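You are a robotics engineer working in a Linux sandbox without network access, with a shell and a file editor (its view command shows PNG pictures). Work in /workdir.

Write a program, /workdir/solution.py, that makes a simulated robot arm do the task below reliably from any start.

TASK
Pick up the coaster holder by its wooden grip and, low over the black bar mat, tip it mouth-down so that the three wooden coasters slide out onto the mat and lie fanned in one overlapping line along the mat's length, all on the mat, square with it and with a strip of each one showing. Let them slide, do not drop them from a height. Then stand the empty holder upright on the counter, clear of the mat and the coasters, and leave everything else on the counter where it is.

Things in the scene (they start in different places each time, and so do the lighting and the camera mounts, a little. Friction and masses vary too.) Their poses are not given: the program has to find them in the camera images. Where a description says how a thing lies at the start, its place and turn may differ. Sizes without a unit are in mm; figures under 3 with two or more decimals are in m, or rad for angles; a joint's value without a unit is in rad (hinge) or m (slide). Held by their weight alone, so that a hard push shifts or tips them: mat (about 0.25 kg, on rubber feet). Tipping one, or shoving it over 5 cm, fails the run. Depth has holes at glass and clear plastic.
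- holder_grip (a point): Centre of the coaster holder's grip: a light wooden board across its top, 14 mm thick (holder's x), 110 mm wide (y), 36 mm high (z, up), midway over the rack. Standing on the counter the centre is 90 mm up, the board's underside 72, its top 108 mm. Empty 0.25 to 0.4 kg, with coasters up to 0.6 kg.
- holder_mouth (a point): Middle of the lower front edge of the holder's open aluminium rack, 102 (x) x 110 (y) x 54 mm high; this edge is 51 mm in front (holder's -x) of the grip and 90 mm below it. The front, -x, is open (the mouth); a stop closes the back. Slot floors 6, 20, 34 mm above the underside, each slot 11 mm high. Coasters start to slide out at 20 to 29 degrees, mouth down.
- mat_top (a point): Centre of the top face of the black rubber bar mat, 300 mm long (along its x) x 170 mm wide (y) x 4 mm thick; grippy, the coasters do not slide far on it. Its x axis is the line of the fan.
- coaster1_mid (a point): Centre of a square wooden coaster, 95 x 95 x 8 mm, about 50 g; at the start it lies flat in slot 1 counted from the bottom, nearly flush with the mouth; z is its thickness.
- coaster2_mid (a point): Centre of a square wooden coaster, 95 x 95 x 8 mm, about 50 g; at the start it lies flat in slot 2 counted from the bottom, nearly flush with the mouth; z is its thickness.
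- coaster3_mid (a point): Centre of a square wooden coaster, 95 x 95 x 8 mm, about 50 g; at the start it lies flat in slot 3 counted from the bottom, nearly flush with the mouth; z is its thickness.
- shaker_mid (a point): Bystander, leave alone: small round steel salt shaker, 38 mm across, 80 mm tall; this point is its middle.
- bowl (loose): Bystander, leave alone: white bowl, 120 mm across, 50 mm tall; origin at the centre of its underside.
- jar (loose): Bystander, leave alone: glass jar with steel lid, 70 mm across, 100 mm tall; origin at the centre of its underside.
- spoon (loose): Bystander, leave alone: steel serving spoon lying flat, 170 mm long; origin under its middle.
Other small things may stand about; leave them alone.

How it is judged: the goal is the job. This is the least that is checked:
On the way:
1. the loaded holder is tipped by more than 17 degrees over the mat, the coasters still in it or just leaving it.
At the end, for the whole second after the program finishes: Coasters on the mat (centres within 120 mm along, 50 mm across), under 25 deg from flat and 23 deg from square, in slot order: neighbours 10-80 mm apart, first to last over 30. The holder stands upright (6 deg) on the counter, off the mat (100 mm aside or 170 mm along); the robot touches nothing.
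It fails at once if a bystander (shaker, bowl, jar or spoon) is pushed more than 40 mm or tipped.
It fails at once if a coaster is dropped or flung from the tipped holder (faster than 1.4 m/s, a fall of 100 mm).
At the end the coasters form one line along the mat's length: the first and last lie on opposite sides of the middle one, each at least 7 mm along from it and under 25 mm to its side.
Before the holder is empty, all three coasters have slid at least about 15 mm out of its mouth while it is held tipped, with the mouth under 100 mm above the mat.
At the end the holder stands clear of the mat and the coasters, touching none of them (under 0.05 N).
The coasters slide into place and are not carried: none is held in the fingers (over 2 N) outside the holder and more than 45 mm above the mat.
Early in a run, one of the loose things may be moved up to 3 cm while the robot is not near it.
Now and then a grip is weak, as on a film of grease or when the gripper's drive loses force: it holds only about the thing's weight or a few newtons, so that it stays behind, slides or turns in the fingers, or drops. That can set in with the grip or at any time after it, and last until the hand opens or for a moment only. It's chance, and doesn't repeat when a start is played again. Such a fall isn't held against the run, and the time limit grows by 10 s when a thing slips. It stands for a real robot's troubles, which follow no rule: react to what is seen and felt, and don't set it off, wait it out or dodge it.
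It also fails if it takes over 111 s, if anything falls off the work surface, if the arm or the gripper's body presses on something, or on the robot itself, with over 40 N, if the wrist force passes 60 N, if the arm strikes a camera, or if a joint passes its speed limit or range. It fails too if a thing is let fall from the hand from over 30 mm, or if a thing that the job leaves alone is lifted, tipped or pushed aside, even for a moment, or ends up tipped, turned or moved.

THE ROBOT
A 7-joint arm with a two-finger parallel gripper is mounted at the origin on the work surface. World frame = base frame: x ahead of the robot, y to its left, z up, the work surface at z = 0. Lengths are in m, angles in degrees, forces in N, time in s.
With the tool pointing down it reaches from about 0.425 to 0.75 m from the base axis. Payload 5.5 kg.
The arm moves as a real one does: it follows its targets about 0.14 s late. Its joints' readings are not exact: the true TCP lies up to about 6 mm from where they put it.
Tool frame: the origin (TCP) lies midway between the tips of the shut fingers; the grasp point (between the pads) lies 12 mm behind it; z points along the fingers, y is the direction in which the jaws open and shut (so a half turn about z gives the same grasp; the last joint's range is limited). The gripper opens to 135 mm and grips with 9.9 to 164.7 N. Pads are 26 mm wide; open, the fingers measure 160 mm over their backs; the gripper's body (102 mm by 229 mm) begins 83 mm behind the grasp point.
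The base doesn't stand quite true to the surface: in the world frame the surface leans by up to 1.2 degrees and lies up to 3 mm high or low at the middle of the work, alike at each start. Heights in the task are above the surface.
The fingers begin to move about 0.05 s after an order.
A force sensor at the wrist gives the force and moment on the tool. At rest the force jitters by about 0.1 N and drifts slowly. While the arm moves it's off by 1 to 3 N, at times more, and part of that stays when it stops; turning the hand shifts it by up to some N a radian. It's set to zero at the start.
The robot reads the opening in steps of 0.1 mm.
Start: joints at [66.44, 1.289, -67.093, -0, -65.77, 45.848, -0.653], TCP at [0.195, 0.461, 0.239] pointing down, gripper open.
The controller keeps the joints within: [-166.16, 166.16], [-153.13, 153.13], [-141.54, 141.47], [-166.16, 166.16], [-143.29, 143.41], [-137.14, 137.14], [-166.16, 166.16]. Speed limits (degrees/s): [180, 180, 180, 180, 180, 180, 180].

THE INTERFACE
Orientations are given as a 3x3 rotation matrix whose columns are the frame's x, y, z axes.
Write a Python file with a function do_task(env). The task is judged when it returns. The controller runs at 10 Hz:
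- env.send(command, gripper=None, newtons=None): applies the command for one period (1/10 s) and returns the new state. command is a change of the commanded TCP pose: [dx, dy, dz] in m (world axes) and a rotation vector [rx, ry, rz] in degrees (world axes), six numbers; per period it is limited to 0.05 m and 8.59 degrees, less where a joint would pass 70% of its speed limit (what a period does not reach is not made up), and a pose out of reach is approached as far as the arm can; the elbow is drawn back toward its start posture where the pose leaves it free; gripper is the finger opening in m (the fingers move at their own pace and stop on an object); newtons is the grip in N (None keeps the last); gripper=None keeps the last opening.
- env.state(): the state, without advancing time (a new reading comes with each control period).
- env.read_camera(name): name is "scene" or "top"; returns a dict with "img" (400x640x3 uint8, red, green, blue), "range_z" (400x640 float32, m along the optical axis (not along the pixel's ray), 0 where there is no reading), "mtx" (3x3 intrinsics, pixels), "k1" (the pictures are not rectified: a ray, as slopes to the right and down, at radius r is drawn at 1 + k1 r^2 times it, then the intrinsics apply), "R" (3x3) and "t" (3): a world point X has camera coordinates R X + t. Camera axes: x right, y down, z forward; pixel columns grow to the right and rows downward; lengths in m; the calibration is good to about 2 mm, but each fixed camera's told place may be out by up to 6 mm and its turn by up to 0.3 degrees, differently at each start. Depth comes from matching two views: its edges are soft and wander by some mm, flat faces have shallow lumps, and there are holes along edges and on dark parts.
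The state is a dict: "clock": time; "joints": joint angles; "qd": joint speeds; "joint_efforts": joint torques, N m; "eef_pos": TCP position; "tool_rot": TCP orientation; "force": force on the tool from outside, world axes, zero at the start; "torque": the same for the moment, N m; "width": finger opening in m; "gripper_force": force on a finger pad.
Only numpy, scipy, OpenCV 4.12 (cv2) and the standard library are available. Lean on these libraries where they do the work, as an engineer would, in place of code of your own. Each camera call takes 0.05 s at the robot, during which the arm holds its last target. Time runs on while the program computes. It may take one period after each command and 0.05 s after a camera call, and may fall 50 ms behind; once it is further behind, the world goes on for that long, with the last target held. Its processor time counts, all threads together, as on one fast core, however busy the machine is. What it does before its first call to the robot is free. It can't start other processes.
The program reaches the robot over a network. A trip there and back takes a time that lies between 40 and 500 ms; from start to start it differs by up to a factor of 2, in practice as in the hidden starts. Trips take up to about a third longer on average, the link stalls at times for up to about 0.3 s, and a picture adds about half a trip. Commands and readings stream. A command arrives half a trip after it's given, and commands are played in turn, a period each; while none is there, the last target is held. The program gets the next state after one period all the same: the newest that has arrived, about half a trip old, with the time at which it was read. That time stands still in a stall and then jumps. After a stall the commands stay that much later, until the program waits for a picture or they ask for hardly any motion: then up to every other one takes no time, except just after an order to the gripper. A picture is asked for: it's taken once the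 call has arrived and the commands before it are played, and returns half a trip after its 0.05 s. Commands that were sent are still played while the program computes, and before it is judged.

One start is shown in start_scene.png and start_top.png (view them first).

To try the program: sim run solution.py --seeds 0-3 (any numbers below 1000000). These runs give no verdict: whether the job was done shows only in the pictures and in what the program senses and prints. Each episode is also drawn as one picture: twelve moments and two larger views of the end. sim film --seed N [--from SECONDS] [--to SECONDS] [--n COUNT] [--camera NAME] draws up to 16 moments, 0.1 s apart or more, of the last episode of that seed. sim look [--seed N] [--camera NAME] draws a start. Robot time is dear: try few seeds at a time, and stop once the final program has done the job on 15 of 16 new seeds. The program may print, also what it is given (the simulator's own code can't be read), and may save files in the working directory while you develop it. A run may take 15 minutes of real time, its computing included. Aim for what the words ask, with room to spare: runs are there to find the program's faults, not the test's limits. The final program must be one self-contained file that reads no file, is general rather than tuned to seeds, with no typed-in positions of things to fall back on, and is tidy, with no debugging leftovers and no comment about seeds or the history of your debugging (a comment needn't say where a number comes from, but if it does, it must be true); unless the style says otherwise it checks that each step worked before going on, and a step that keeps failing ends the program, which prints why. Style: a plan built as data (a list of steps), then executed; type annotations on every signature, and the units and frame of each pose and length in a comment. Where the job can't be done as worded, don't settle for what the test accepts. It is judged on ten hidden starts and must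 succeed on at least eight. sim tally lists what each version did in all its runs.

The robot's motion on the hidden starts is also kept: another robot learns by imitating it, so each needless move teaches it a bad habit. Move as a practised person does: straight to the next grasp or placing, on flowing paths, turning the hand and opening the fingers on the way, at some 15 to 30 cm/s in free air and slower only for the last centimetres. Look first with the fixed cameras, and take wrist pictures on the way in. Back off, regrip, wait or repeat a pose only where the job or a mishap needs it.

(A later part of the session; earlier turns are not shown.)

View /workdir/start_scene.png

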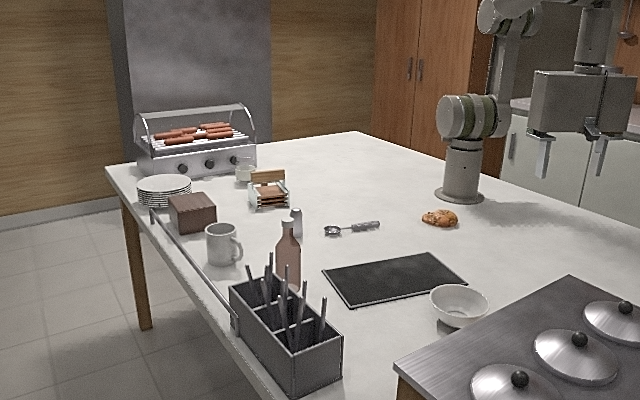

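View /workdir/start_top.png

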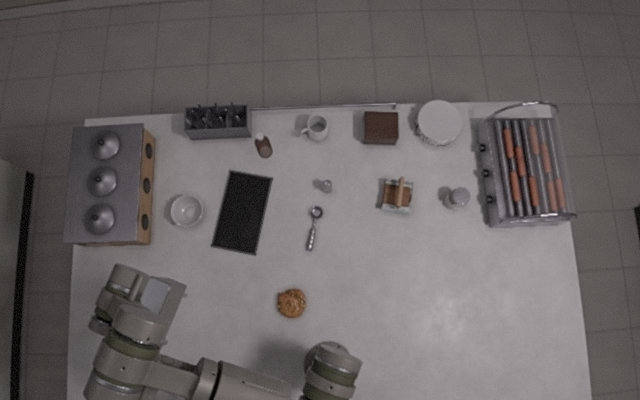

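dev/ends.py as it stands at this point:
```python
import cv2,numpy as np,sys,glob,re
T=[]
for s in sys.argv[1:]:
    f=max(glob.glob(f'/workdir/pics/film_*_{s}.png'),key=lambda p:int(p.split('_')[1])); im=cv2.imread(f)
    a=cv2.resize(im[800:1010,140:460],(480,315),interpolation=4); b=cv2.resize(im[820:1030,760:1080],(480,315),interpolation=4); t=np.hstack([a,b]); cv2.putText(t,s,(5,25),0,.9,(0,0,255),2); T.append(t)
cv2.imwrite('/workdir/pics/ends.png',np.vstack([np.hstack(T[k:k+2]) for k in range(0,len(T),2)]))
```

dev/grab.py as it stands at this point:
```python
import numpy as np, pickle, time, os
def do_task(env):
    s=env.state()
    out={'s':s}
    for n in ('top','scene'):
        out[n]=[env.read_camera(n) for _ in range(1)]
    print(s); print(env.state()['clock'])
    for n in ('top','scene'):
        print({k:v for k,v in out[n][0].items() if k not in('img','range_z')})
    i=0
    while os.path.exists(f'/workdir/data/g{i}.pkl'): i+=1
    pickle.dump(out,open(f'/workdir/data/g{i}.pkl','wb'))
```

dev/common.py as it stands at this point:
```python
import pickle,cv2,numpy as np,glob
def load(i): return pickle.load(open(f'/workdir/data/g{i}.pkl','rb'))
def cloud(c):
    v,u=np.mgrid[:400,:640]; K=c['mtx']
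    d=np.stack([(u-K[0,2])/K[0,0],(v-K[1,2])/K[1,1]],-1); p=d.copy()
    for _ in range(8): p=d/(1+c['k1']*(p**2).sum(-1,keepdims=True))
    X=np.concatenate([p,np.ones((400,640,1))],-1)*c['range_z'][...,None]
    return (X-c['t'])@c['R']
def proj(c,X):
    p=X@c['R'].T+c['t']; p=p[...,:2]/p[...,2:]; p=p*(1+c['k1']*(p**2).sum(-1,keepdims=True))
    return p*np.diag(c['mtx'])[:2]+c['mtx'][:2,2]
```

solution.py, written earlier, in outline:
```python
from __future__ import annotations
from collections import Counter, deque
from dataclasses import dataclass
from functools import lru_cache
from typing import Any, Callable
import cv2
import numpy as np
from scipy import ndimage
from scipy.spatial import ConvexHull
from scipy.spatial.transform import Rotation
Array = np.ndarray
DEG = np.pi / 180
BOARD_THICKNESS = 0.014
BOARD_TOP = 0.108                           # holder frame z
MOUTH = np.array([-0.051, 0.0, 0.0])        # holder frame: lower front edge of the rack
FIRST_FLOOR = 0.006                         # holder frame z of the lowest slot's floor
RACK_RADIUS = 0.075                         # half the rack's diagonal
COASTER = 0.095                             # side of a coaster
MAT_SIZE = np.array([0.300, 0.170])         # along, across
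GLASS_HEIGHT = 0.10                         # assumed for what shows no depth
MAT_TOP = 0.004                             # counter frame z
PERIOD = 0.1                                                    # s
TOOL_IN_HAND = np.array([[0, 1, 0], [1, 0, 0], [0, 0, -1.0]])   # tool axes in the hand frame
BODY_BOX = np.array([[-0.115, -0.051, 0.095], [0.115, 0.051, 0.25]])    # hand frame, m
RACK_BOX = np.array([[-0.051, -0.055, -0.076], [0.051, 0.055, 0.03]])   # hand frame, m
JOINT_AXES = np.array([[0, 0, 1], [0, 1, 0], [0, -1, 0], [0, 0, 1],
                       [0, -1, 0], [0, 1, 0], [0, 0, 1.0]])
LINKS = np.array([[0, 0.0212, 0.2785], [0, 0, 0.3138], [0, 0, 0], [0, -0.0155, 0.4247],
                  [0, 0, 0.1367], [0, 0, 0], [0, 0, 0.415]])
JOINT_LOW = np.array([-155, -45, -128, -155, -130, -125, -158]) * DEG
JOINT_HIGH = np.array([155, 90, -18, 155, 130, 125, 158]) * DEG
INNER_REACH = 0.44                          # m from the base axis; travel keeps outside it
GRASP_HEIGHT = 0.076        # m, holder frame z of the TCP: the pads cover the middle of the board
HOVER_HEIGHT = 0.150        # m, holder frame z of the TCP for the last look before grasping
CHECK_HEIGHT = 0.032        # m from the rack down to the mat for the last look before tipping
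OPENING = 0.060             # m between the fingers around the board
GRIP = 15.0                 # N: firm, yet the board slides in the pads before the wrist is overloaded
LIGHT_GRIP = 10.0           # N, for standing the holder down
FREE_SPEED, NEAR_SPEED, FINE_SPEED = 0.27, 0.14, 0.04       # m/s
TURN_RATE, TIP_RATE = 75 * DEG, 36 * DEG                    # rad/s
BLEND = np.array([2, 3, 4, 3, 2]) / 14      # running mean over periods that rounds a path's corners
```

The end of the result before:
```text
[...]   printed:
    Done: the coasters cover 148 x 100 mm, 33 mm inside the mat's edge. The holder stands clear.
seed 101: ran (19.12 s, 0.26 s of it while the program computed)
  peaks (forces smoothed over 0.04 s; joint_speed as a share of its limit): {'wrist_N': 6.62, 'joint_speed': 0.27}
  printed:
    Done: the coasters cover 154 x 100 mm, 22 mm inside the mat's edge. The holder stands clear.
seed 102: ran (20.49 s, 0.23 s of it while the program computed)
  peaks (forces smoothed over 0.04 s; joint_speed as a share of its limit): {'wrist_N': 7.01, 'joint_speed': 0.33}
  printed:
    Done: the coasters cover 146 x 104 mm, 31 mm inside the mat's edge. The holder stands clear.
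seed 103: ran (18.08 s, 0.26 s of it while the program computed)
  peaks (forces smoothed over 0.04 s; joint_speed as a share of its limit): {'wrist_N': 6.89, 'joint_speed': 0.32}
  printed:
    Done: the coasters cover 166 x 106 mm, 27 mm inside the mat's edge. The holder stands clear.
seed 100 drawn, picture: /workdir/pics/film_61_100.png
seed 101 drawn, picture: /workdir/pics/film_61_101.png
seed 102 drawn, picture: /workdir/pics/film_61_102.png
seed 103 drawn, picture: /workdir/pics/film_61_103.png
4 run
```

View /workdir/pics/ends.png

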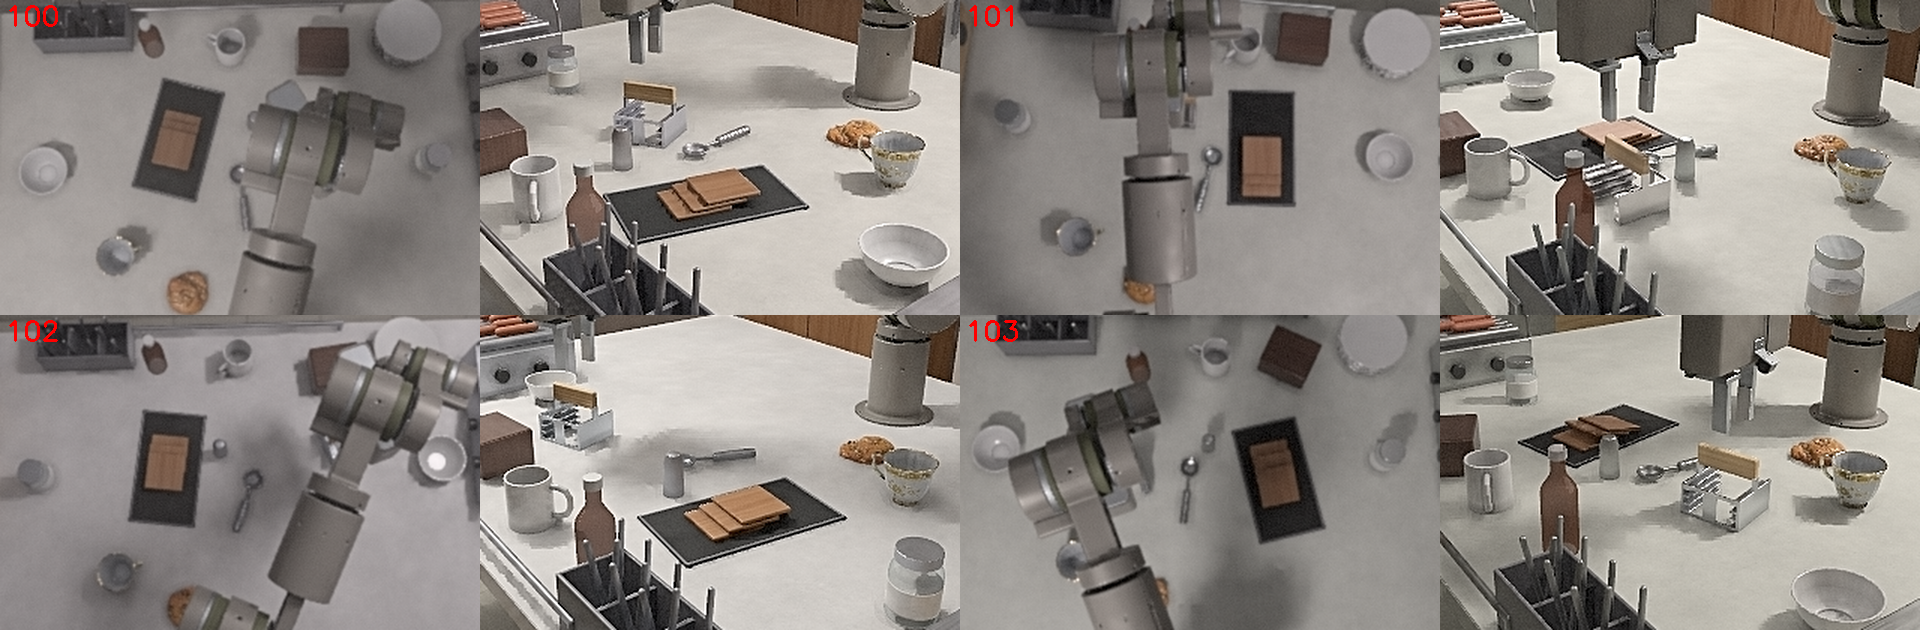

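```bash
cd /workdir; sim run solution.py --seeds 104-109 | grep -v drawn; python3 dev/ends.py 104 105 106 107 108 109; sim tally | tail -22 | cut -c1-230
```

View /workdir/pics/ends.png

```text
seed 104: ran (18.84 s, 0.23 s of it while the program computed)
  peaks (forces smoothed over 0.04 s; joint_speed as a share of its limit): {'wrist_N': 7.05, 'joint_speed': 0.24}
  printed:
    Done: the coasters cover 160 x 102 mm, 35 mm inside the mat's edge. The holder stands clear.
seed 105: ran (2.46 s, 0.21 s of it while the program computed)
  peaks (forces smoothed over 0.04 s; joint_speed as a share of its limit): {'wrist_N': 0.03, 'joint_speed': 0.0}
  printed:
    Giving up at 'approach': there is no room or reach to tip the holder over the mat.
seed 106: ran (21.54 s, 0.24 s of it while the program computed)
  peaks (forces smoothed over 0.04 s; joint_speed as a share of its limit): {'wrist_N': 21.08, 'joint_speed': 0.34}
  printed:
    Done: the coasters cover 156 x 104 mm, 29 mm inside the mat's edge. The holder stands clear.
seed 107: ran (21.59 s, 0.23 s of it while the program computed)
  peaks (forces smoothed over 0.04 s; joint_speed as a share of its limit): {'wrist_N': 15.13, 'joint_speed': 0.33}
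  printed:
    Done: the coasters cover 152 x 104 mm, 29 mm inside the mat's edge. The holder stands clear.
seed 108: ran (20.18 s, 0.33 s of it while the program computed)
  peaks (forces smoothed over 0.04 s; joint_speed as a share of its limit): {'wrist_N': 6.54, 'joint_speed': 0.3}
  printed:
    Done: the coasters cover 140 x 102 mm, 31 mm inside the mat's edge. The holder stands clear.
seed 109: ran (19.94 s, 0.35 s of it while the program computed)
  peaks (forces smoothed over 0.04 s; joint_speed as a share of its limit): {'wrist_N': 6.23, 'joint_speed': 0.34}
  printed:
    Done: the coasters cover 148 x 104 mm, 33 mm inside the mat's edge. The holder stands clear.
6 run
versions 1-3: 35 runs
version 4, dev/run.py: 1 runs, on seeds 2; peak wrist force 17 N, highest fall 4 mm, largest shift of a thing to be left alone 0 mm
version 5, dev/run.py: 4 runs, on seeds 0,4,9,21; peak wrist force 25 N, highest fall 3 mm, largest shift of a thing to be left alone 0 mm
version 6, dev/run.py: 6 runs, on seeds 9,13-14,21,27,29; peak wrist force 18 N, highest fall 4 mm, largest shift of a thing to be left alone 0 mm
version 7, dev/run.py: 4 runs, on seeds 9,14,27,29; peak wrist force 19 N, highest fall 5 mm, largest shift of a thing to be left alone 0 mm
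version 8, dev/fault.py: 1 runs, on seeds 3; peak wrist force 17 N, highest fall 3 mm, largest shift of a thing to be left alone 0 mm
version 9, dev/fault.py: 1 runs, on seeds 5; peak wrist force 20 N, highest fall 76 mm, largest shift of a thing to be left alone 0 mm
version 10, dev/fault.py: 1 runs, on seeds 16; peak wrist force 25 N, highest fall 4 mm, largest shift of a thing to be left alone 0 mm
version 11, dev/fault.py: 1 runs, on seeds 22; peak wrist force 63 N, highest fall 7 mm, largest shift of a thing to be left alone 0 mm
version 12, dev/fault.py: 1 runs, on seeds 25; peak wrist force 11 N, highest fall 59 mm, largest shift of a thing to be left alone 0 mm
version 13, dev/fault.py: 1 runs, on seeds 24; peak wrist force 11 N, highest fall 4 mm, largest shift of a thing to be left alone 0 mm
version 14, dev/fault.py: 1 runs, on seeds 22; peak wrist force 28 N, highest fall 9 mm, largest shift of a thing to be left alone 0 mm
version 15, solution.py as it stands: 10 runs, on seeds 100-109; peak wrist force 21 N, highest fall 6 mm, largest shift of a thing to be left alone 0 mm
Traceback (most recent call last):
  File "/workdir/dev/ends.py", line 4, in <module>
    f=max(glob.glob(f'/workdir/pics/film_*_{s}.png'),key=lambda p:int(p.split('_')[1])); im=cv2.imread(f)
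ValueError: max() iterable argument is empty
```

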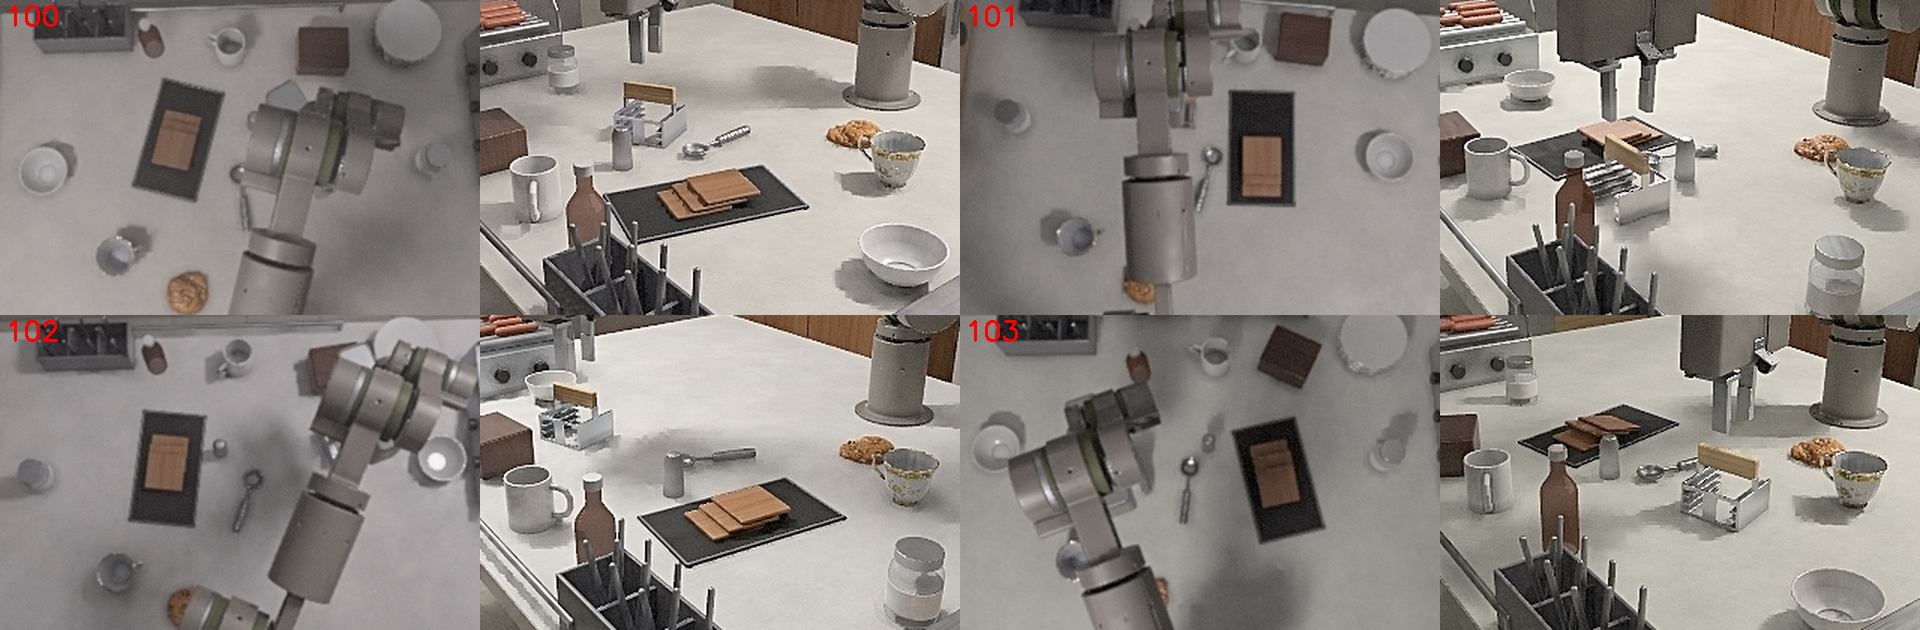

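```bash
cd /workdir; ls pics | grep -E '_10[4-9]'; sim run dev/grab.py --seeds 105 >/dev/null; cat > dev/t9.py <<'E'
import sys; sys.path.insert(0,'/workdir')
from common import load
from solution import *
np.set_printoptions(precision=0,suppress=True,linewidth=220)
g=load(34)
class Env:
    def state(s): return g['s']
    def read_camera(s,n): return g[n][0]
U=np.array([1e3,1e3,1e3,57.3,57.3,57.3]);j=Job(Env());j.survey();print(j.holder*U,j.mat*U)
for turn in(0,np.pi):
  for hy in (j.mat[3],j.mat[3]+np.pi):
    h=Hold.nominal(hy,j.mat[3]+turn)
    for sh in(-.04,0,.03,.06):
        H=np.array([l.hand for l in pour_legs(Pour(sh,turn,hy,0).site(j.mat),h,hy)]); print(round(turn),round(hy),sh,np.array([clearance(k[None],j.obstacles) for k in H])*1e3,reachable(H,j.arm.plane,j.arm.rest))
top=j.look('top');im=cv2.resize(top.image[...,::-1],None,fx=3,fy=3,interpolation=2)
for P,(u,v) in zip(j.obstacles,(top.project(j.obstacles*[1,1,0])*3+1).astype(int)): cv2.circle(im,(u,v),1,(0,int(min(255,P[2]*1500)),255),-1)
cv2.imwrite('/workdir/pics/z1.png',np.hstack([im[250:1050,400:1500],cv2.resize(g['scene'][0]['img'][:,100:500,::-1],(800,800))]))
E
python3 dev/t9.py
```

View /workdir/pics/z1.png

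```text
film_67_104.png
film_67_106.png
film_67_107.png
film_67_108.png
film_67_109.png
[ 457. -298.    0.  -89.    0.    0.] [682. 214.   4.   0.   0.   0.]
0 0 -0.04 [24. 26. 15.  7.  7. 19.  0.  0.  0.  0.  0.] False
0 0 0 [ 7.  0.  0.  0.  0.  0. 18. 20.  0.  0.  0.] True
0 0 0.03 [ 0.  0.  0.  0.  0.  0.  0. 14. 29. 19.  3.] True
0 0 0.06 [ 0.  0.  0.  0.  0.  0.  0.  0.  7. 22. 32.] True
0 3 -0.04 [24. 26. 15.  7.  7. 19.  0.  0.  0.  0.  0.] False
0 3 0 [ 7.  0.  0.  0.  0.  0. 18. 20.  0.  0.  0.] True
0 3 0.03 [ 0.  0.  0.  0.  0.  0.  0. 14. 29. 19.  3.] True
0 3 0.06 [ 0.  0.  0.  0.  0.  0.  0.  0.  7. 22. 32.] True
3 0 -0.04 [14.  0.  0.  0.  0.  0. 24. 46. 68. 73. 69.] False
3 0 0 [ 0.  0.  0.  0.  0.  0.  0. 11. 31. 46. 62.] False
3 0 0.03 [ 0.  0.  0.  0.  0.  0.  0.  0.  3. 19. 34.] False
3 0 0.06 [0. 0. 0. 0. 0. 0. 0. 0. 0. 0. 6.] False
3 3 -0.04 [14.  0.  0.  0.  0.  0. 24. 46. 68. 73. 69.] False
3 3 0 [ 0.  0.  0.  0.  0.  0.  0. 11. 31. 46. 62.] False
3 3 0.03 [ 0.  0.  0.  0.  0.  0.  0.  0.  3. 19. 34.] False
3 3 0.06 [0. 0. 0. 0. 0. 0. 0. 0. 0. 0. 6.] False
```

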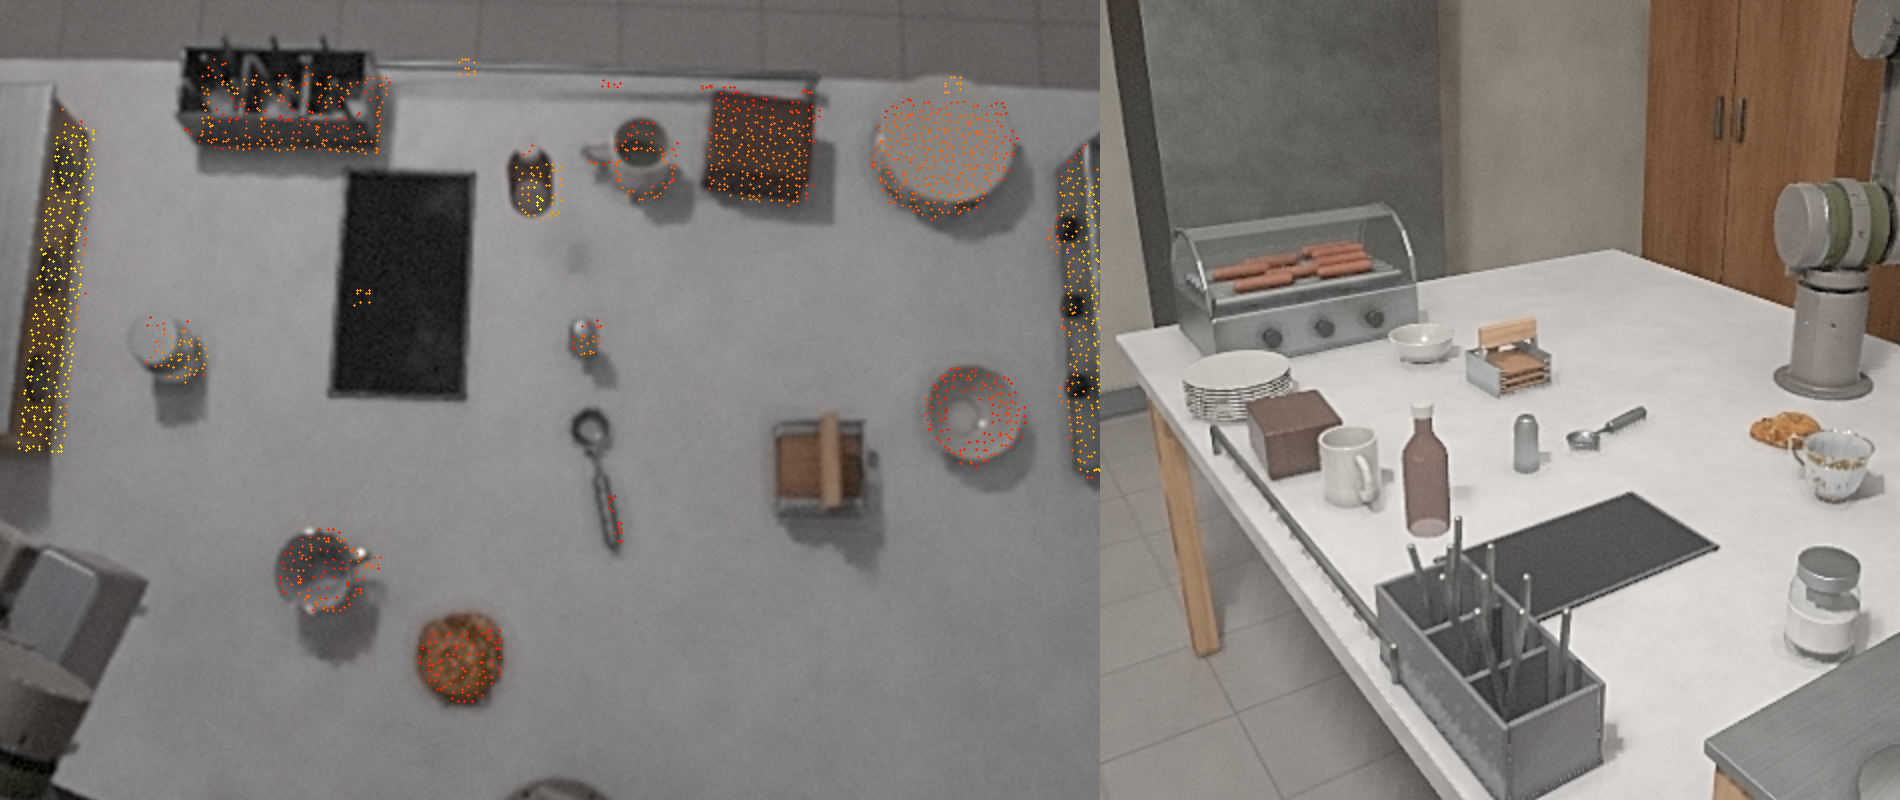

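```bash
cd /workdir && cat -n solution.py | sed -n 1,520p
```

```bash
cd /workdir && cat -n solution.py | sed -n 520,1100p
```

```bash
cd /workdir && cat dev/t9.py; cat dev/t3.py; cat dev/ends.py
```

```text
     1	"""Fan three coasters out of their holder onto the bar mat, then stand the holder back.
     2	
     3	Units: metres, radians, seconds and newtons, unless a name or comment says otherwise.
     4	Frames:
     5	  world    the robot's base frame.
     6	  counter  the world frame levelled on the measured counter top: z is the height above it.
     7	           Everything is seen and planned in this frame.
     8	  holder   origin under the middle of the rack; the mouth faces -x, the grip runs along y.
     9	  hand     origin at the TCP; x is the jaws' direction, z points from the fingertips to the wrist.
    10	A pose is [x, y, z, yaw, pitch, roll] in the counter frame (m, rad; turns about z, y', x'').
    11	A hand's yaw is not wrapped: with the hand upright, joint 7 = azimuth + 90 deg - yaw.
    12	"""
    13	from __future__ import annotations
    14	
    15	from collections import Counter, deque
    16	from dataclasses import dataclass
    17	from functools import lru_cache
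    18	from typing import Any, Callable
    19	
    20	import cv2
    21	import numpy as np
    22	from scipy import ndimage
    23	from scipy.spatial import ConvexHull
    24	from scipy.spatial.transform import Rotation
    25	
    26	cv2.setNumThreads(1)
    27	Array = np.ndarray
    28	DEG = np.pi / 180
    29	
    30	# The things (m).
    31	BOARD_THICKNESS = 0.014
    32	BOARD_TOP = 0.108                           # holder frame z
    33	MOUTH = np.array([-0.051, 0.0, 0.0])        # holder frame: lower front edge of the rack
    34	FIRST_FLOOR = 0.006                         # holder frame z of the lowest slot's floor
    35	RACK_RADIUS = 0.075                         # half the rack's diagonal
    36	COASTER = 0.095                             # side of a coaster
    37	MAT_SIZE = np.array([0.300, 0.170])         # along, across
    38	GLASS_HEIGHT = 0.10                         # assumed for what shows no depth
    39	MAT_TOP = 0.004                             # counter frame z
    40	
    41	# The robot.
    42	PERIOD = 0.1                                                    # s
    43	TOOL_IN_HAND = np.array([[0, 1, 0], [1, 0, 0], [0, 0, -1.0]])   # tool axes in the hand frame
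    44	BODY_BOX = np.array([[-0.115, -0.051, 0.095], [0.115, 0.051, 0.25]])    # hand frame, m
    45	RACK_BOX = np.array([[-0.051, -0.055, -0.076], [0.051, 0.055, 0.03]])   # hand frame, m
    46	JOINT_AXES = np.array([[0, 0, 1], [0, 1, 0], [0, -1, 0], [0, 0, 1],
    47	                       [0, -1, 0], [0, 1, 0], [0, 0, 1.0]])
    48	# From each joint to the next (the last: to the TCP), m in that joint's frame; fitted to readings.
    49	LINKS = np.array([[0, 0.0212, 0.2785], [0, 0, 0.3138], [0, 0, 0], [0, -0.0155, 0.4247],
    50	                  [0, 0, 0.1367], [0, 0, 0], [0, 0, 0.415]])
    51	# Joint ranges used in planning (rad): inside the limits, with the elbow neither straight nor shut.
    52	JOINT_LOW = np.array([-155, -45, -128, -155, -130, -125, -158]) * DEG
    53	JOINT_HIGH = np.array([155, 90, -18, 155, 130, 125, 158]) * DEG
    54	INNER_REACH = 0.44                          # m from the base axis; travel keeps outside it
    55	
    56	# The motion.
    57	GRASP_HEIGHT = 0.076        # m, holder frame z of the TCP: the pads cover the middle of the board
    58	HOVER_HEIGHT = 0.150        # m, holder frame z of the TCP for the last look before grasping
    59	CHECK_HEIGHT = 0.032        # m from the rack down to the mat for the last look before tipping
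    60	OPENING = 0.060             # m between the fingers around the board
    61	GRIP = 15.0                 # N: firm, yet the board slides in the pads before the wrist is overloaded
    62	LIGHT_GRIP = 10.0           # N, for standing the holder down
    63	FREE_SPEED, NEAR_SPEED, FINE_SPEED = 0.27, 0.14, 0.04       # m/s
    64	TURN_RATE, TIP_RATE = 75 * DEG, 36 * DEG                    # rad/s
    65	BLEND = np.array([2, 3, 4, 3, 2]) / 14      # running mean over periods that rounds a path's corners
    66	CLEAR_ABOVE, CLEAR_ASIDE = 0.030, 0.045     # m kept from other things while travelling
    67	BUMP_FORCE, TOUCH_FORCE = 25.0, 4.0         # N at the wrist
    68	SLIP_SAG, SLIP_ROLL = 0.009, 7 * DEG        # m, rad: a holder this far out of its hold has slipped
    69	MAX_MISS = np.array([0.018, 0.018, 0.006, 0, 0, 0])     # m: most that a sighting corrects the arm
    70	
    71	# The pour. Tipped, the coasters slide until their front edges stand on the mat, about one slot
    72	# pitch over sin(tilt) apart. The tilt grows slowly where they begin to slide, or the top one skids.
    73	# Each row: mouth back from its site (m), mouth above the mat (m), tilt (rad), least time taken (s).
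    74	TIPPING = ((0.0, 0.011, 11 * DEG, 0.0), (0.0, 0.007, 19 * DEG, 0.0), (0.0, 0.007, 28 * DEG, 1.1),
    75	           (0.005, 0.011, 36 * DEG, 0.45), (0.005, 0.011, 36 * DEG, 0.25))
    76	# The rack is then drawn off them, and flattened to let the last one down gently.
    77	# Each row: distance of the lowest slot's lip from its coaster's front edge (m), tilt (rad).
    78	DRAW_OFF = ((0.045, 36 * DEG), (0.060, 28 * DEG), (0.075, 22 * DEG), (0.086, 15 * DEG),
    79	            (0.096, 11 * DEG), (0.112, 11 * DEG))
    80	DRAW_SPEED = 0.09           # m/s
    81	FAN_LEAD = 0.015            # m by which the middle of the fan ends up ahead of the site
    82	POUR_ROOM = 0.032           # m wanted between the rack or the gripper and other things
    83	
    84	MAX_FAILURES = 3            # of one step
    85	SURE_VOTES = 500.0          # as many as a clear sight of the holder's mouth or back gives
    86	BARE_MAT = "no coaster came out"
    87	
    88	
    89	class Mishap(Exception):
    90	    """A step did not work; the plan may recover from it."""
    91	
    92	
    93	class Hopeless(Exception):
    94	    """The job cannot be finished."""
    95	
    96	
    97	# ---------------------------------------------------------------------------- geometry
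    98	
    99	def rotation(pose: Array) -> Array:
   100	    """Axes (3x3, counter frame) of a pose, or of each of a stack of poses."""
   101	    return Rotation.from_euler("ZYX", pose[..., 3:]).as_matrix()
   102	
   103	
   104	def upright(xy: Array, z: float, yaw: float) -> Array:
   105	    """A level pose; xy and z in m, yaw in rad, counter frame."""
   106	    return np.array([xy[0], xy[1], z, yaw, 0.0, 0.0])
   107	
   108	
   109	def raised(pose: Array, dz: float) -> Array:
   110	    """The pose moved up by dz (m)."""
   111	    return pose + np.array([0, 0, dz, 0, 0, 0])
   112	
   113	
   114	def heading(yaw: float) -> Array:
   115	    """Unit vector (x, y) at the angle yaw (rad)."""
   116	    return np.array([np.cos(yaw), np.sin(yaw)])
   117	
   118	
   119	def nearest_angle(angle: float, near: float, period: float = 2 * np.pi) -> float:
   120	    """The angle plus whole periods that lies closest to `near` (all rad)."""
   121	    return angle + period * round((near - angle) / period)
   122	
   123	
   124	def make_pose(position: Array, axes: Array, yaw_near: float) -> Array:
   125	    """Pose from a position (m) and axes, counter frame, its yaw unwrapped toward yaw_near (rad)."""
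   126	    yaw, pitch, roll = Rotation.from_matrix(axes).as_euler("ZYX")
   127	    return np.array([*position, nearest_angle(yaw, yaw_near), pitch, roll])
   128	
   129	
   130	@dataclass(frozen=True)
   131	class Plane:
   132	    """The counter frame in the world frame."""
   133	    origin: Array   # m
   134	    axes: Array     # 3x3
   135	
   136	    @staticmethod
   137	    def of(fit: Array) -> Plane:
   138	        """From the counter top z = fit . (x, y, 1), world frame, m."""
   139	        normal = np.array([-fit[0], -fit[1], 1.0])
   140	        lean = Rotation.align_vectors([normal / np.linalg.norm(normal)], [[0, 0, 1]])[0]
   141	        return Plane(np.array([0, 0, fit[2]]), lean.as_matrix())
   142	
   143	    def tool(self, hand: Array) -> tuple[Array, Array]:
   144	        """TCP position (m) and tool axes in the world frame for a hand pose."""
   145	        return self.origin + self.axes @ hand[:3], self.axes @ rotation(hand) @ TOOL_IN_HAND
   146	
   147	
   148	@dataclass(frozen=True)
   149	class Hold:
   150	    """The holder frame in the hand frame."""
   151	    origin: Array   # m
   152	    axes: Array     # 3x3
   153	
   154	    @staticmethod
   155	    def nominal(hand_yaw: float, holder_yaw: float) -> Hold:
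   156	        """The hold made by grasping the standing holder at these yaws (rad, counter frame)."""
   157	        side = np.sign(np.cos(hand_yaw - holder_yaw))
   158	        return Hold(np.array([0, 0, -GRASP_HEIGHT]), np.diag([side, side, 1.0]))
   159	
   160	    def holder(self, hand: Array) -> Array:
   161	        """Holder pose for a hand pose."""
   162	        axes = rotation(hand)
   163	        return make_pose(hand[:3] + axes @ self.origin, axes @ self.axes, 0.0)
   164	
   165	    def hand(self, holder: Array, yaw_near: float) -> Array:
   166	        """Hand pose for a holder pose, its yaw unwrapped toward yaw_near (rad)."""
   167	        axes = rotation(holder) @ self.axes.T
   168	        return make_pose(holder[:3] - axes @ self.origin, axes, yaw_near)
   169	
   170	
   171	# ---------------------------------------------------------------------------- seeing
   172	
   173	@lru_cache(maxsize=None)
   174	def pixel_rays(shape: tuple[int, int], fx: float, fy: float, cx: float, cy: float,
   175	               k1: float) -> Array:
   176	    """Each pixel's ray (camera frame, z = 1), with the lens distortion taken out."""
   177	    rows, columns = np.indices(shape, dtype=np.float32)
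   178	    x, y = (columns - cx) / fx, (rows - cy) / fy
   179	    gain = np.ones_like(x)
   180	    for _ in range(6):
   181	        gain = 1 + k1 * (x * x + y * y) / gain ** 2
   182	    return np.dstack([x / gain, y / gain, np.ones_like(x)])
   183	
   184	
   185	def fit_counter(points: Array) -> Array:
   186	    """Coefficients of the counter top z = fit . (x, y, 1) from points (m, world frame)."""
   187	    x, y, z = points.T
   188	    points = points[(x > 0.2) & (x < 0.85) & (abs(y) < 0.5) & (abs(z) < 0.035)].astype(float)
   189	    if len(points) < 200:
   190	        raise Mishap("the counter is not in view")
   191	    terms = np.column_stack([points[:, :2], np.ones(len(points))])
   192	    keep = np.ones(len(points), bool)
   193	    for tolerance in (0.012, 0.008, 0.006, 0.006):  # m
   194	        fit = np.linalg.lstsq(terms[keep], points[keep, 2], rcond=None)[0]
   195	        keep = abs(terms @ fit - points[:, 2]) < tolerance
   196	    return fit
   197	
   198	
   199	class View:
   200	    """One picture, levelled on the counter as its own camera sees it."""
   201	
   202	    def __init__(self, shot: dict[str, Any], counter_fit: Array | None = None) -> None:
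   203	        self.image, self.depth = shot["img"], shot["range_z"]
   204	        self.focal, self.centre = np.diag(shot["mtx"])[:2], shot["mtx"][:2, 2]  # pixels
   205	        self.k1 = float(shot["k1"])
   206	        self.valid = self.depth > 0
   207	        self.rays = pixel_rays(self.depth.shape, *self.focal.tolist(), *self.centre.tolist(), self.k1)
   208	        local = self.rays * self.depth[..., None]
   209	        if counter_fit is None:
   210	            counter_fit = fit_counter((local[::4, ::4][self.valid[::4, ::4]] - shot["t"]) @ shot["R"])
   211	        self.counter_fit = counter_fit
   212	        plane = Plane.of(counter_fit)
   213	        self.R, self.t = shot["R"] @ plane.axes, shot["t"] + shot["R"] @ plane.origin
   214	        self.eye = -self.R.T @ self.t                                           # m, counter frame
   215	        self.points = local @ self.R.astype(np.float32) + self.eye.astype(np.float32)  # the same
   216	        red, green, blue = cv2.split(self.image.astype(np.float32))
   217	        self.brightness = red + green + blue + 30
   218	        warmth = (red - blue) / self.brightness
   219	        bare = (self.valid & (abs(self.points[..., 2]) < 0.008))[::4, ::4]
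   220	        self.warmth = warmth - np.median(warmth[::4, ::4][bare])    # about 0 on grey, 0.15 on wood
   221	        self.counter_brightness = float(np.median(self.brightness[::4, ::4][bare]))
   222	
   223	    def project(self, points: Array) -> Array:
   224	        """Pixel (column, row) of points (m, counter frame)."""
   225	        local = points @ self.R.T + self.t
   226	        slope = local[..., :2] / local[..., 2:]
   227	        return slope * (1 + self.k1 * (slope ** 2).sum(-1, keepdims=True)) * self.focal + self.centre
   228	
   229	    def sample(self, channel: Array, xy: Array, z: float) -> Array:
   230	        """A channel's values at a 2-D array of places xy at the height z (m, counter frame)."""
   231	        points = np.dstack([xy, np.full(xy.shape[:2], z)])
   232	        return cv2.remap(channel, self.project(points).astype(np.float32), None, cv2.INTER_LINEAR,
   233	                         borderMode=cv2.BORDER_REPLICATE)
   234	
   235	
   236	def grid(xs: Array, ys: Array) -> Array:
   237	    """All pairs (x, y), as an array of shape (len(xs), len(ys), 2)."""
   238	    return np.stack(np.meshgrid(xs, ys, indexing="ij"), -1)
   239	
   240	
   241	def find_mat(view: View) -> Array:
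   242	    """Rough pose of the mat's top: the dark patch of its size in a view from above."""
   243	    cell = 0.004  # m
   244	    places = grid(np.arange(0.15, 0.95, cell), np.arange(-0.55, 0.55, cell))
   245	    shade = view.sample(view.brightness, places, MAT_TOP)
   246	    dark = (shade < 0.6 * np.median(shade)).astype(np.uint8)
   247	    dark = cv2.morphologyEx(dark, cv2.MORPH_OPEN, np.ones((5, 5)))
   248	    best, least = None, 0.06  # m of size error
   249	    for outline in cv2.findContours(dark, cv2.RETR_EXTERNAL, cv2.CHAIN_APPROX_SIMPLE)[0]:
   250	        corners = cv2.boxPoints(cv2.minAreaRect(outline))[:, ::-1] * cell + places[0, 0]
   251	        sides = sorted(np.diff(corners[:3], axis=0), key=np.linalg.norm, reverse=True)
   252	        error = abs(np.linalg.norm(sides, axis=1) - MAT_SIZE).sum()
   253	        if error < least:
   254	            yaw = nearest_angle(np.arctan2(sides[0][1], sides[0][0]), 0.0, np.pi)
   255	            best, least = upright(corners.mean(0), MAT_TOP, yaw), error
   256	    if best is None:
   257	        raise Mishap("the mat is not in view")
   258	    return best
   259	
   260	
   261	def fit_mat(view: View, guess: Array) -> Array | None:
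   262	    """Pose of the mat's top within 4 cm of a guess, by the contrast across its visible outline."""
   263	    edge = np.array([(along, side) for side in (-1, 1) for along in np.linspace(-0.92, 0.92, 12)]
   264	                    + [(end, across) for end in (-1, 1) for across in np.linspace(-0.88, 0.88, 8)])
   265	    outward = np.where(abs(edge) == 1, edge, 0)
   266	    outlines = np.vstack([edge * MAT_SIZE / 2 + side * margin * outward
< truncated lines 267-282 >
...tes[best, ~on_ends].mean()) > 0.14 else None
   283	
   284	
   285	def find_holder(view: View) -> Array:
   286	    """Rough pose of the standing holder, mouth either way: a strip of wood at the grip's height."""
   287	    x, y, z = np.moveaxis(view.points, -1, 0)
   288	    wood = (view.valid & (x > 0.25) & (x < 0.85) & (abs(y) < 0.55)
   289	            & (z > 0.080) & (z < 0.130) & (view.warmth > 0.05))
   290	    count, blobs = cv2.connectedComponents(cv2.dilate(wood.astype(np.uint8), np.ones((3, 3))))
   291	    points, blobs = view.points[wood][:, :2].astype(float), blobs[wood]
   292	    best, least = None, 0.065  # m of size error
   293	    for blob in range(1, count):
   294	        strip = points[blobs == blob]
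   295	        if len(strip) < 25:
   296	            continue
   297	        spread, axes = np.linalg.eigh(np.cov(strip.T))
   298	        thickness, width = np.sqrt(12 * spread)
   299	        error = abs(width - 0.105) + 2 * abs(thickness - BOARD_THICKNESS)
   300	        if error < least:
   301	            best, least = upright(strip.mean(0), 0.0, np.arctan2(axes[1, 0], axes[0, 0])), error
   302	    if best is None:
   303	        raise Mishap("no upright holder is in view")
   304	    return best
   305	
   306	
   307	class Sketch:
   308	    """The holder as flat-coloured boxes, drawn as one camera sees them, in a window of its picture."""
   309	
   310	    FINE = 3    # subpixels per pixel
   311	
   312	    def __init__(self, view: View, pose: Array, loaded: bool, corner: Array, size: Array) -> None:
   313	        self.view, self.corner, self.size = view, corner, size    # window: pixels (column, row)
   314	        eye = (view.eye - pose[:3]) @ rotation(pose) * 1000         # mm, holder frame
   315	        quads, normals, patches, hues = [], [], ["background"], ["grey"]
   316	        for part, low, high in self.boxes(eye, loaded):
   317	            for axis in range(3):
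   318	                if low[axis] <= eye[axis] <= high[axis]:
   319	                    continue
   320	                level = high[axis] if eye[axis] > high[axis] else low[axis]
   321	                a, b = (axis + 1) % 3, (axis + 2) % 3
   322	                quad = np.full((4, 3), float(level))
   323	                quad[:, a] = low[a], high[a], high[a], low[a]
   324	                quad[:, b] = low[b], low[b], high[b], high[b]
   325	                patch = f"{part} {axis} {abs(level) if part == 'wall' else ''}"
   326	                if part == "gap" or (part == "coaster" and axis == 2 and level < 40):
   327	                    patch = "gap"
   328	                mirrors_wood = part == "stop" and axis == 0 and eye[0] < 0
   329	                quads.append(quad / 1000)
   330	                normals.append(axis)
   331	                patches.append(patch)
   332	                hues.append(patch if mirrors_wood or part in ("gap", "coaster", "board") else "grey")
   333	        self.quads, self.normals = np.array(quads), np.array(normals)   # m, holder frame; axis index
   334	        self.patches = np.array(patches)
   335	        # For each channel (warmth, brightness), the colour class of the background and of each face.
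   336	        self.classes = [np.unique(names, return_inverse=True)[1] for names in (hues, patches)]
   337	
   338	    @staticmethod
   339	    def boxes(eye: Array, loaded: bool) -> list[tuple[str, tuple, tuple]]:
   340	        """(part, low corner, high corner) in mm, holder frame, far to near from the eye (same)."""
   341	        walls = [("wall", (-51, 52, 0), (51, 55, 54)), ("wall", (-51, -55, 0), (51, -52, 54))]
   342	        near = [wall for wall in walls if eye[1] * np.sign(wall[1][1]) > 52]
   343	        far = [wall for wall in walls if wall not in near]
   344	        inner = [("plate", (-51, -52, 0), (51, 52, 4))]
   345	        for floor in (6, 20, 34, 48):
   346	            filled = loaded and floor < 48
   347	            inner += [("gap", (-46, -37, floor - 3), (42, 37, floor))] * filled
   348	            inner += [("rail", (-51, 37, floor - 3), (51, 52, floor)),
   349	                      ("rail", (-51, -52, floor - 3), (51, -37, floor))]
   350	            inner += [("coaster", (-50, -48, floor), (45, 48, floor + 8))] * filled
   351	        stop = [("stop", (47, -12, 4), (51, 12, 50))]
   352	        top = [("post", (-7, 52, 54), (7, 55, 72)), ("post", (-7, -55, 54), (7, -52, 72)),
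   353	               ("board", (-7, -55, 72), (7, 55, 108))]
   354	        bar = [("bar", (47, -52, 50), (51, 52, 54))]
   355	        return far + (inner + stop if eye[0] > 47 else stop + inner) + bar + near + top
   356	
   357	    def faces(self, pose: Array) -> Array:
   358	        """For each subpixel the number of the face seen there, from 1; 0 is the background."""
   359	        pixels = self.view.project(self.quads @ rotation(pose).T + pose[:3])
   360	        corners = np.round(((pixels - self.corner + 0.5) * self.FINE - 0.5) * 16).astype(np.int32)
   361	        canvas = np.zeros(self.size[::-1] * self.FINE, np.uint8)
   362	        for number, quad in enumerate(corners, 1):
   363	            cv2.fillConvexPoly(canvas, quad, number, cv2.LINE_8, 4)
   364	        return canvas
   365	
   366	    def draw(self, faces: Array, colours: Array) -> Array:
   367	        """The window's pixels, blurred like the camera's, given one row of colours for each face."""
   368	        image = cv2.resize(colours.take(faces, axis=0), self.size.tolist(), interpolation=cv2.INTER_AREA)
   369	        return cv2.GaussianBlur(image, (3, 3), 0.6)
   370	
   371	
   372	def window(view: View, pose: Array, margin: float) -> tuple[Array, Array]:
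   373	    """Corner and size (pixels: column, row) of the picture's part within margin (m) of the holder."""
   374	    box = np.array([[x, y, z] for x in (-0.051, 0.051) for y in (-0.055, 0.055) for z in (0, BOARD_TOP)])
   375	    pixels = view.project(box @ rotation(pose).T + pose[:3])
   376	    pad = margin * view.focal / (view.R @ pose[:3] + view.t)[2]
   377	    low, high = (pixels.min(0) - pad).astype(int), (pixels.max(0) + pad).astype(int)
   378	    if (low < 0).any() or (high > view.depth.shape[::-1]).any():
   379	        raise Mishap("the holder is at the edge of the picture")
   380	    return low, high - low
   381	
   382	
   383	def crop(channel: Array, corner: Array, size: Array) -> Array:
   384	    """A window (pixels: column, row) of a channel."""
   385	    return channel[corner[1]:corner[1] + size[1], corner[0]:corner[0] + size[0]]
   386	
   387	
   388	def looks(view: View, frame: tuple[Array, Array]) -> Array:
   389	    """Warmth and brightness of a window's pixels, one row each, in units of their usual scatter."""
   390	    shade = np.log(crop(view.brightness, *frame) / view.counter_brightness)
   391	    return np.column_stack([crop(view.warmth, *frame).ravel() / 0.03, shade.ravel() / 0.2])
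   392	
   393	
   394	def spot_holder(view: View, guess: Array, loaded: bool, doubt: float, backdrop: View | None) -> Array:
   395	    """The guessed pose moved, at its height and by up to doubt (m), to where the wood shows."""
   396	    corner, size = window(view, guess, 0.01)
   397	    sketch = Sketch(view, guess, loaded, corner, size)
   398	    wood = [name.startswith(("board", "coaster", "gap")) for name in sketch.patches]
   399	    pattern = sketch.draw(sketch.faces(guess), np.array(wood, np.float32))
   400	    wide = window(view, guess, 0.01 + doubt)
   401	    seen = np.clip(crop(view.warmth, *wide), 0, 0.1)
   402	    if backdrop is not None:
   403	        change = np.linalg.norm(looks(view, wide) - looks(backdrop, wide), axis=1)
   404	        seen *= change.reshape(seen.shape) > 1
   405	    _, match, _, place = cv2.minMaxLoc(cv2.matchTemplate(seen, pattern, cv2.TM_CCOEFF_NORMED))
   406	    if match < 0.4:
   407	        raise Mishap("the holder is not where it was expected")
   408	    middle = guess[:3] + [0, 0, 0.06]
   409	    jacobian = (view.project(middle + 0.001 * np.eye(3)[:2]) - view.project(middle)).T / 0.001
   410	    return guess + np.pad(np.linalg.solve(jacobian, wide[0] + place - corner), (0, 4))
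   411	
   412	
   413	def match_holder(view: View, pose: Array, loaded: bool, free: list[int], frame: tuple[Array, Array],
   414	                 backdrop: View | None) -> tuple[Array, float, Sketch]:
   415	    """Fit the pose's free entries, and the sketch's colours, to the window `frame` of the picture.
   416	
   417	    Returns the pose, the robust misfit and the sketch.
   418	    """
   419	    sketch, target = Sketch(view, pose, loaded, *frame), looks(view, frame)
   420	    behind = np.zeros_like(target) if backdrop is None else looks(backdrop, frame)
   421	    depth = crop(view.depth, *frame)
   422	    hidden = (depth > 0) & (depth < (view.R @ pose[:3] + view.t)[2] - 0.13)
   423	    weight = seen = ~ndimage.binary_dilation(hidden).ravel()
   424	    steps = np.diag([0.002, 0.002, 0.002, 0.04, 0.04, 0.04])[free]   # m, rad
   425	    members = [np.eye(c.max() + 1, dtype=np.float32)[c] for c in sketch.classes]
   426	    is_background = (sketch.patches == "background").astype(np.float32)
   427	
   428	    def picture(faces: Array, colours: Array) -> Array:
   429	        layers = np.column_stack([colours, is_background]).astype(np.float32)
   430	        drawn = sketch.draw(faces, layers).reshape(-1, 3)
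   431	        return drawn[:, :2] + drawn[:, 2:] * behind
   432	
   433	    move = np.ones(len(free))
   434	    for rounds_left in range(10, -1, -1):
   435	        faces = sketch.faces(pose)
   436	        covers = [sketch.draw(faces, member).reshape(len(target), -1) for member in members]
   437	        own = target - sketch.draw(faces, is_background).reshape(-1, 1) * behind
   438	        for _ in range(3):
   439	            fits = []
   440	            for cover, values in zip(covers, own.T):
   441	                weighted = cover.T * weight
   442	                fits.append(np.linalg.solve(weighted @ cover + 0.3 * np.eye(len(weighted)),
   443	                                            weighted @ values + 0.3 * values.mean()))
   444	            error = own - np.column_stack([cover @ fit for cover, fit in zip(covers, fits)])
   445	            squares = (error ** 2).sum(1)
   446	            weight = seen / (1 + squares)
   447	        if rounds_left == 0 or abs(move).max() < 0.06:
   448	            break
   449	        colours = np.column_stack([member @ fit for member, fit in zip(members, fits)])
   450	        slopes = np.array([(picture(sketch.faces(pose + step), colours)
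   451	                            - picture(sketch.faces(pose - step), colours)).ravel() / 2
   452	                           for step in steps])
   453	        weighted = slopes * np.repeat(weight, 2)
   454	        move = np.linalg.solve(weighted @ slopes.T + np.eye(len(free)), weighted @ error.ravel())
   455	        pose = pose + np.clip(2 * move, -3, 3) @ steps
   456	    return pose, float(np.log1p(squares) @ seen), sketch
   457	
   458	
   459	def range_holder(view: View, pose: Array, sketch: Sketch) -> Array:
   460	    """The pose slid along the line of sight until its broad faces lie at the measured depth."""
   461	    frame = sketch.corner, sketch.size
   462	    faces = sketch.faces(pose)
   463	    flat = ndimage.minimum_filter(faces, 9) == ndimage.maximum_filter(faces, 9)
   464	    faces, flat = faces[1::3, 1::3], flat[1::3, 1::3]
   465	    use = flat & (faces > 0) & crop(view.valid, *frame)
   466	    if use.sum() < 30:
   467	        raise Mishap("the holder has no depth in the picture")
   468	    index, rows = faces[use] - 1, np.arange(use.sum())
   469	    normal, axes = sketch.normals[index], rotation(pose)
   470	    rays = crop(view.rays, *frame)[use] @ view.R @ axes
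   471	    eye = (view.eye - pose[:3]) @ axes
   472	    expected = (sketch.quads[index, 0, normal] - eye[normal]) / rays[rows, normal]
   473	    stretch = np.median(crop(view.depth, *frame)[use] / expected) - 1
   474	    return pose + np.pad(stretch * (pose[:3] + [0, 0, 0.05] - view.eye), (0, 3))
   475	
   476	
   477	@dataclass(frozen=True)
   478	class Sighting:
   479	    """The holder in one picture."""
   480	    pose: Array     # at the guessed height, with the mouth on the guessed side
   481	    ranged: Array   # the same, but at the height that the depth gives
   482	    votes: float    # for the mouth being on the guessed side (+) or on the other (-)
   483	
   484	
   485	def turned_round(holder: Array) -> Array:
   486	    """The holder pose with mouth and back exchanged."""
   487	    return holder * [1, 1, 1, 1, -1, -1] - [0, 0, 0, np.copysign(np.pi, holder[3]), 0, 0]
   488	
   489	
   490	def sight_holder(view: View, guess: Array, loaded: bool, doubt: float,
   491	                 backdrop: View | None = None) -> Sighting:
   492	    """Find the holder within doubt (m) of a guessed pose, and weigh which way its mouth faces.
   493	
   494	    For a holder in the hand, give as backdrop an earlier view with that place empty. Its yaw is
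   495	    then taken as guessed, since the fingers set it, and its roll is fitted instead.
   496	    """
   497	    free = [0, 1, 3] if backdrop is None else [0, 1, 5]
   498	    pose = spot_holder(view, guess, loaded, doubt, backdrop)
   499	    frame = window(view, pose, 0.014)
   500	    pose, misfit, sketch = match_holder(view, pose, loaded, free, frame, backdrop)
   501	    other, other_misfit, other_sketch = match_holder(view, turned_round(pose), loaded, free, frame,
   502	                                                     backdrop)
   503	    if other_misfit < misfit:
   504	        pose, ranged = turned_round(other), turned_round(range_holder(view, other, other_sketch))
   505	    else:
   506	        ranged = range_holder(view, pose, sketch)
   507	    pose[3] = ranged[3] = nearest_angle(pose[3], guess[3])
   508	    return Sighting(pose, ranged, other_misfit - misfit)
   509	
   510	
   511	def find_obstacles(view: View, holder: Array, mat: Array) -> Array:
   512	    """Top points (m, counter frame, 1 cm apart) of all that stands about the holder and the mat."""
   513	    height = cv2.medianBlur(np.where(view.valid, view.points[..., 2], 0).astype(np.float32), 3)
   514	    arm = cv2.dilate((height > 0.26).astype(np.uint8), np.ones((11, 11))) > 0
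   515	    solid = cv2.morphologyEx((height > 0.012).astype(np.uint8), cv2.MORPH_OPEN, np.ones((3, 3))) > 0
   516	    points = view.points[view.valid & ~arm & solid & (abs(view.points[..., 2] - height) < 0.02)]
   517	    # Glass leaves holes in the depth: take it to stand on all of the counter that they hide.
   518	    holes = cv2.morphologyEx((~view.valid & ~arm).astype(np.uint8), cv2.MORPH_OPEN, np.ones((6, 6)))
   519	    rays = view.rays[holes > 0] @ view.R
   520	    points = np.vstack([points, view.eye - rays * view.eye[2] / rays[:, 2:] + [0, 0, GLASS_HEIGHT]])
```

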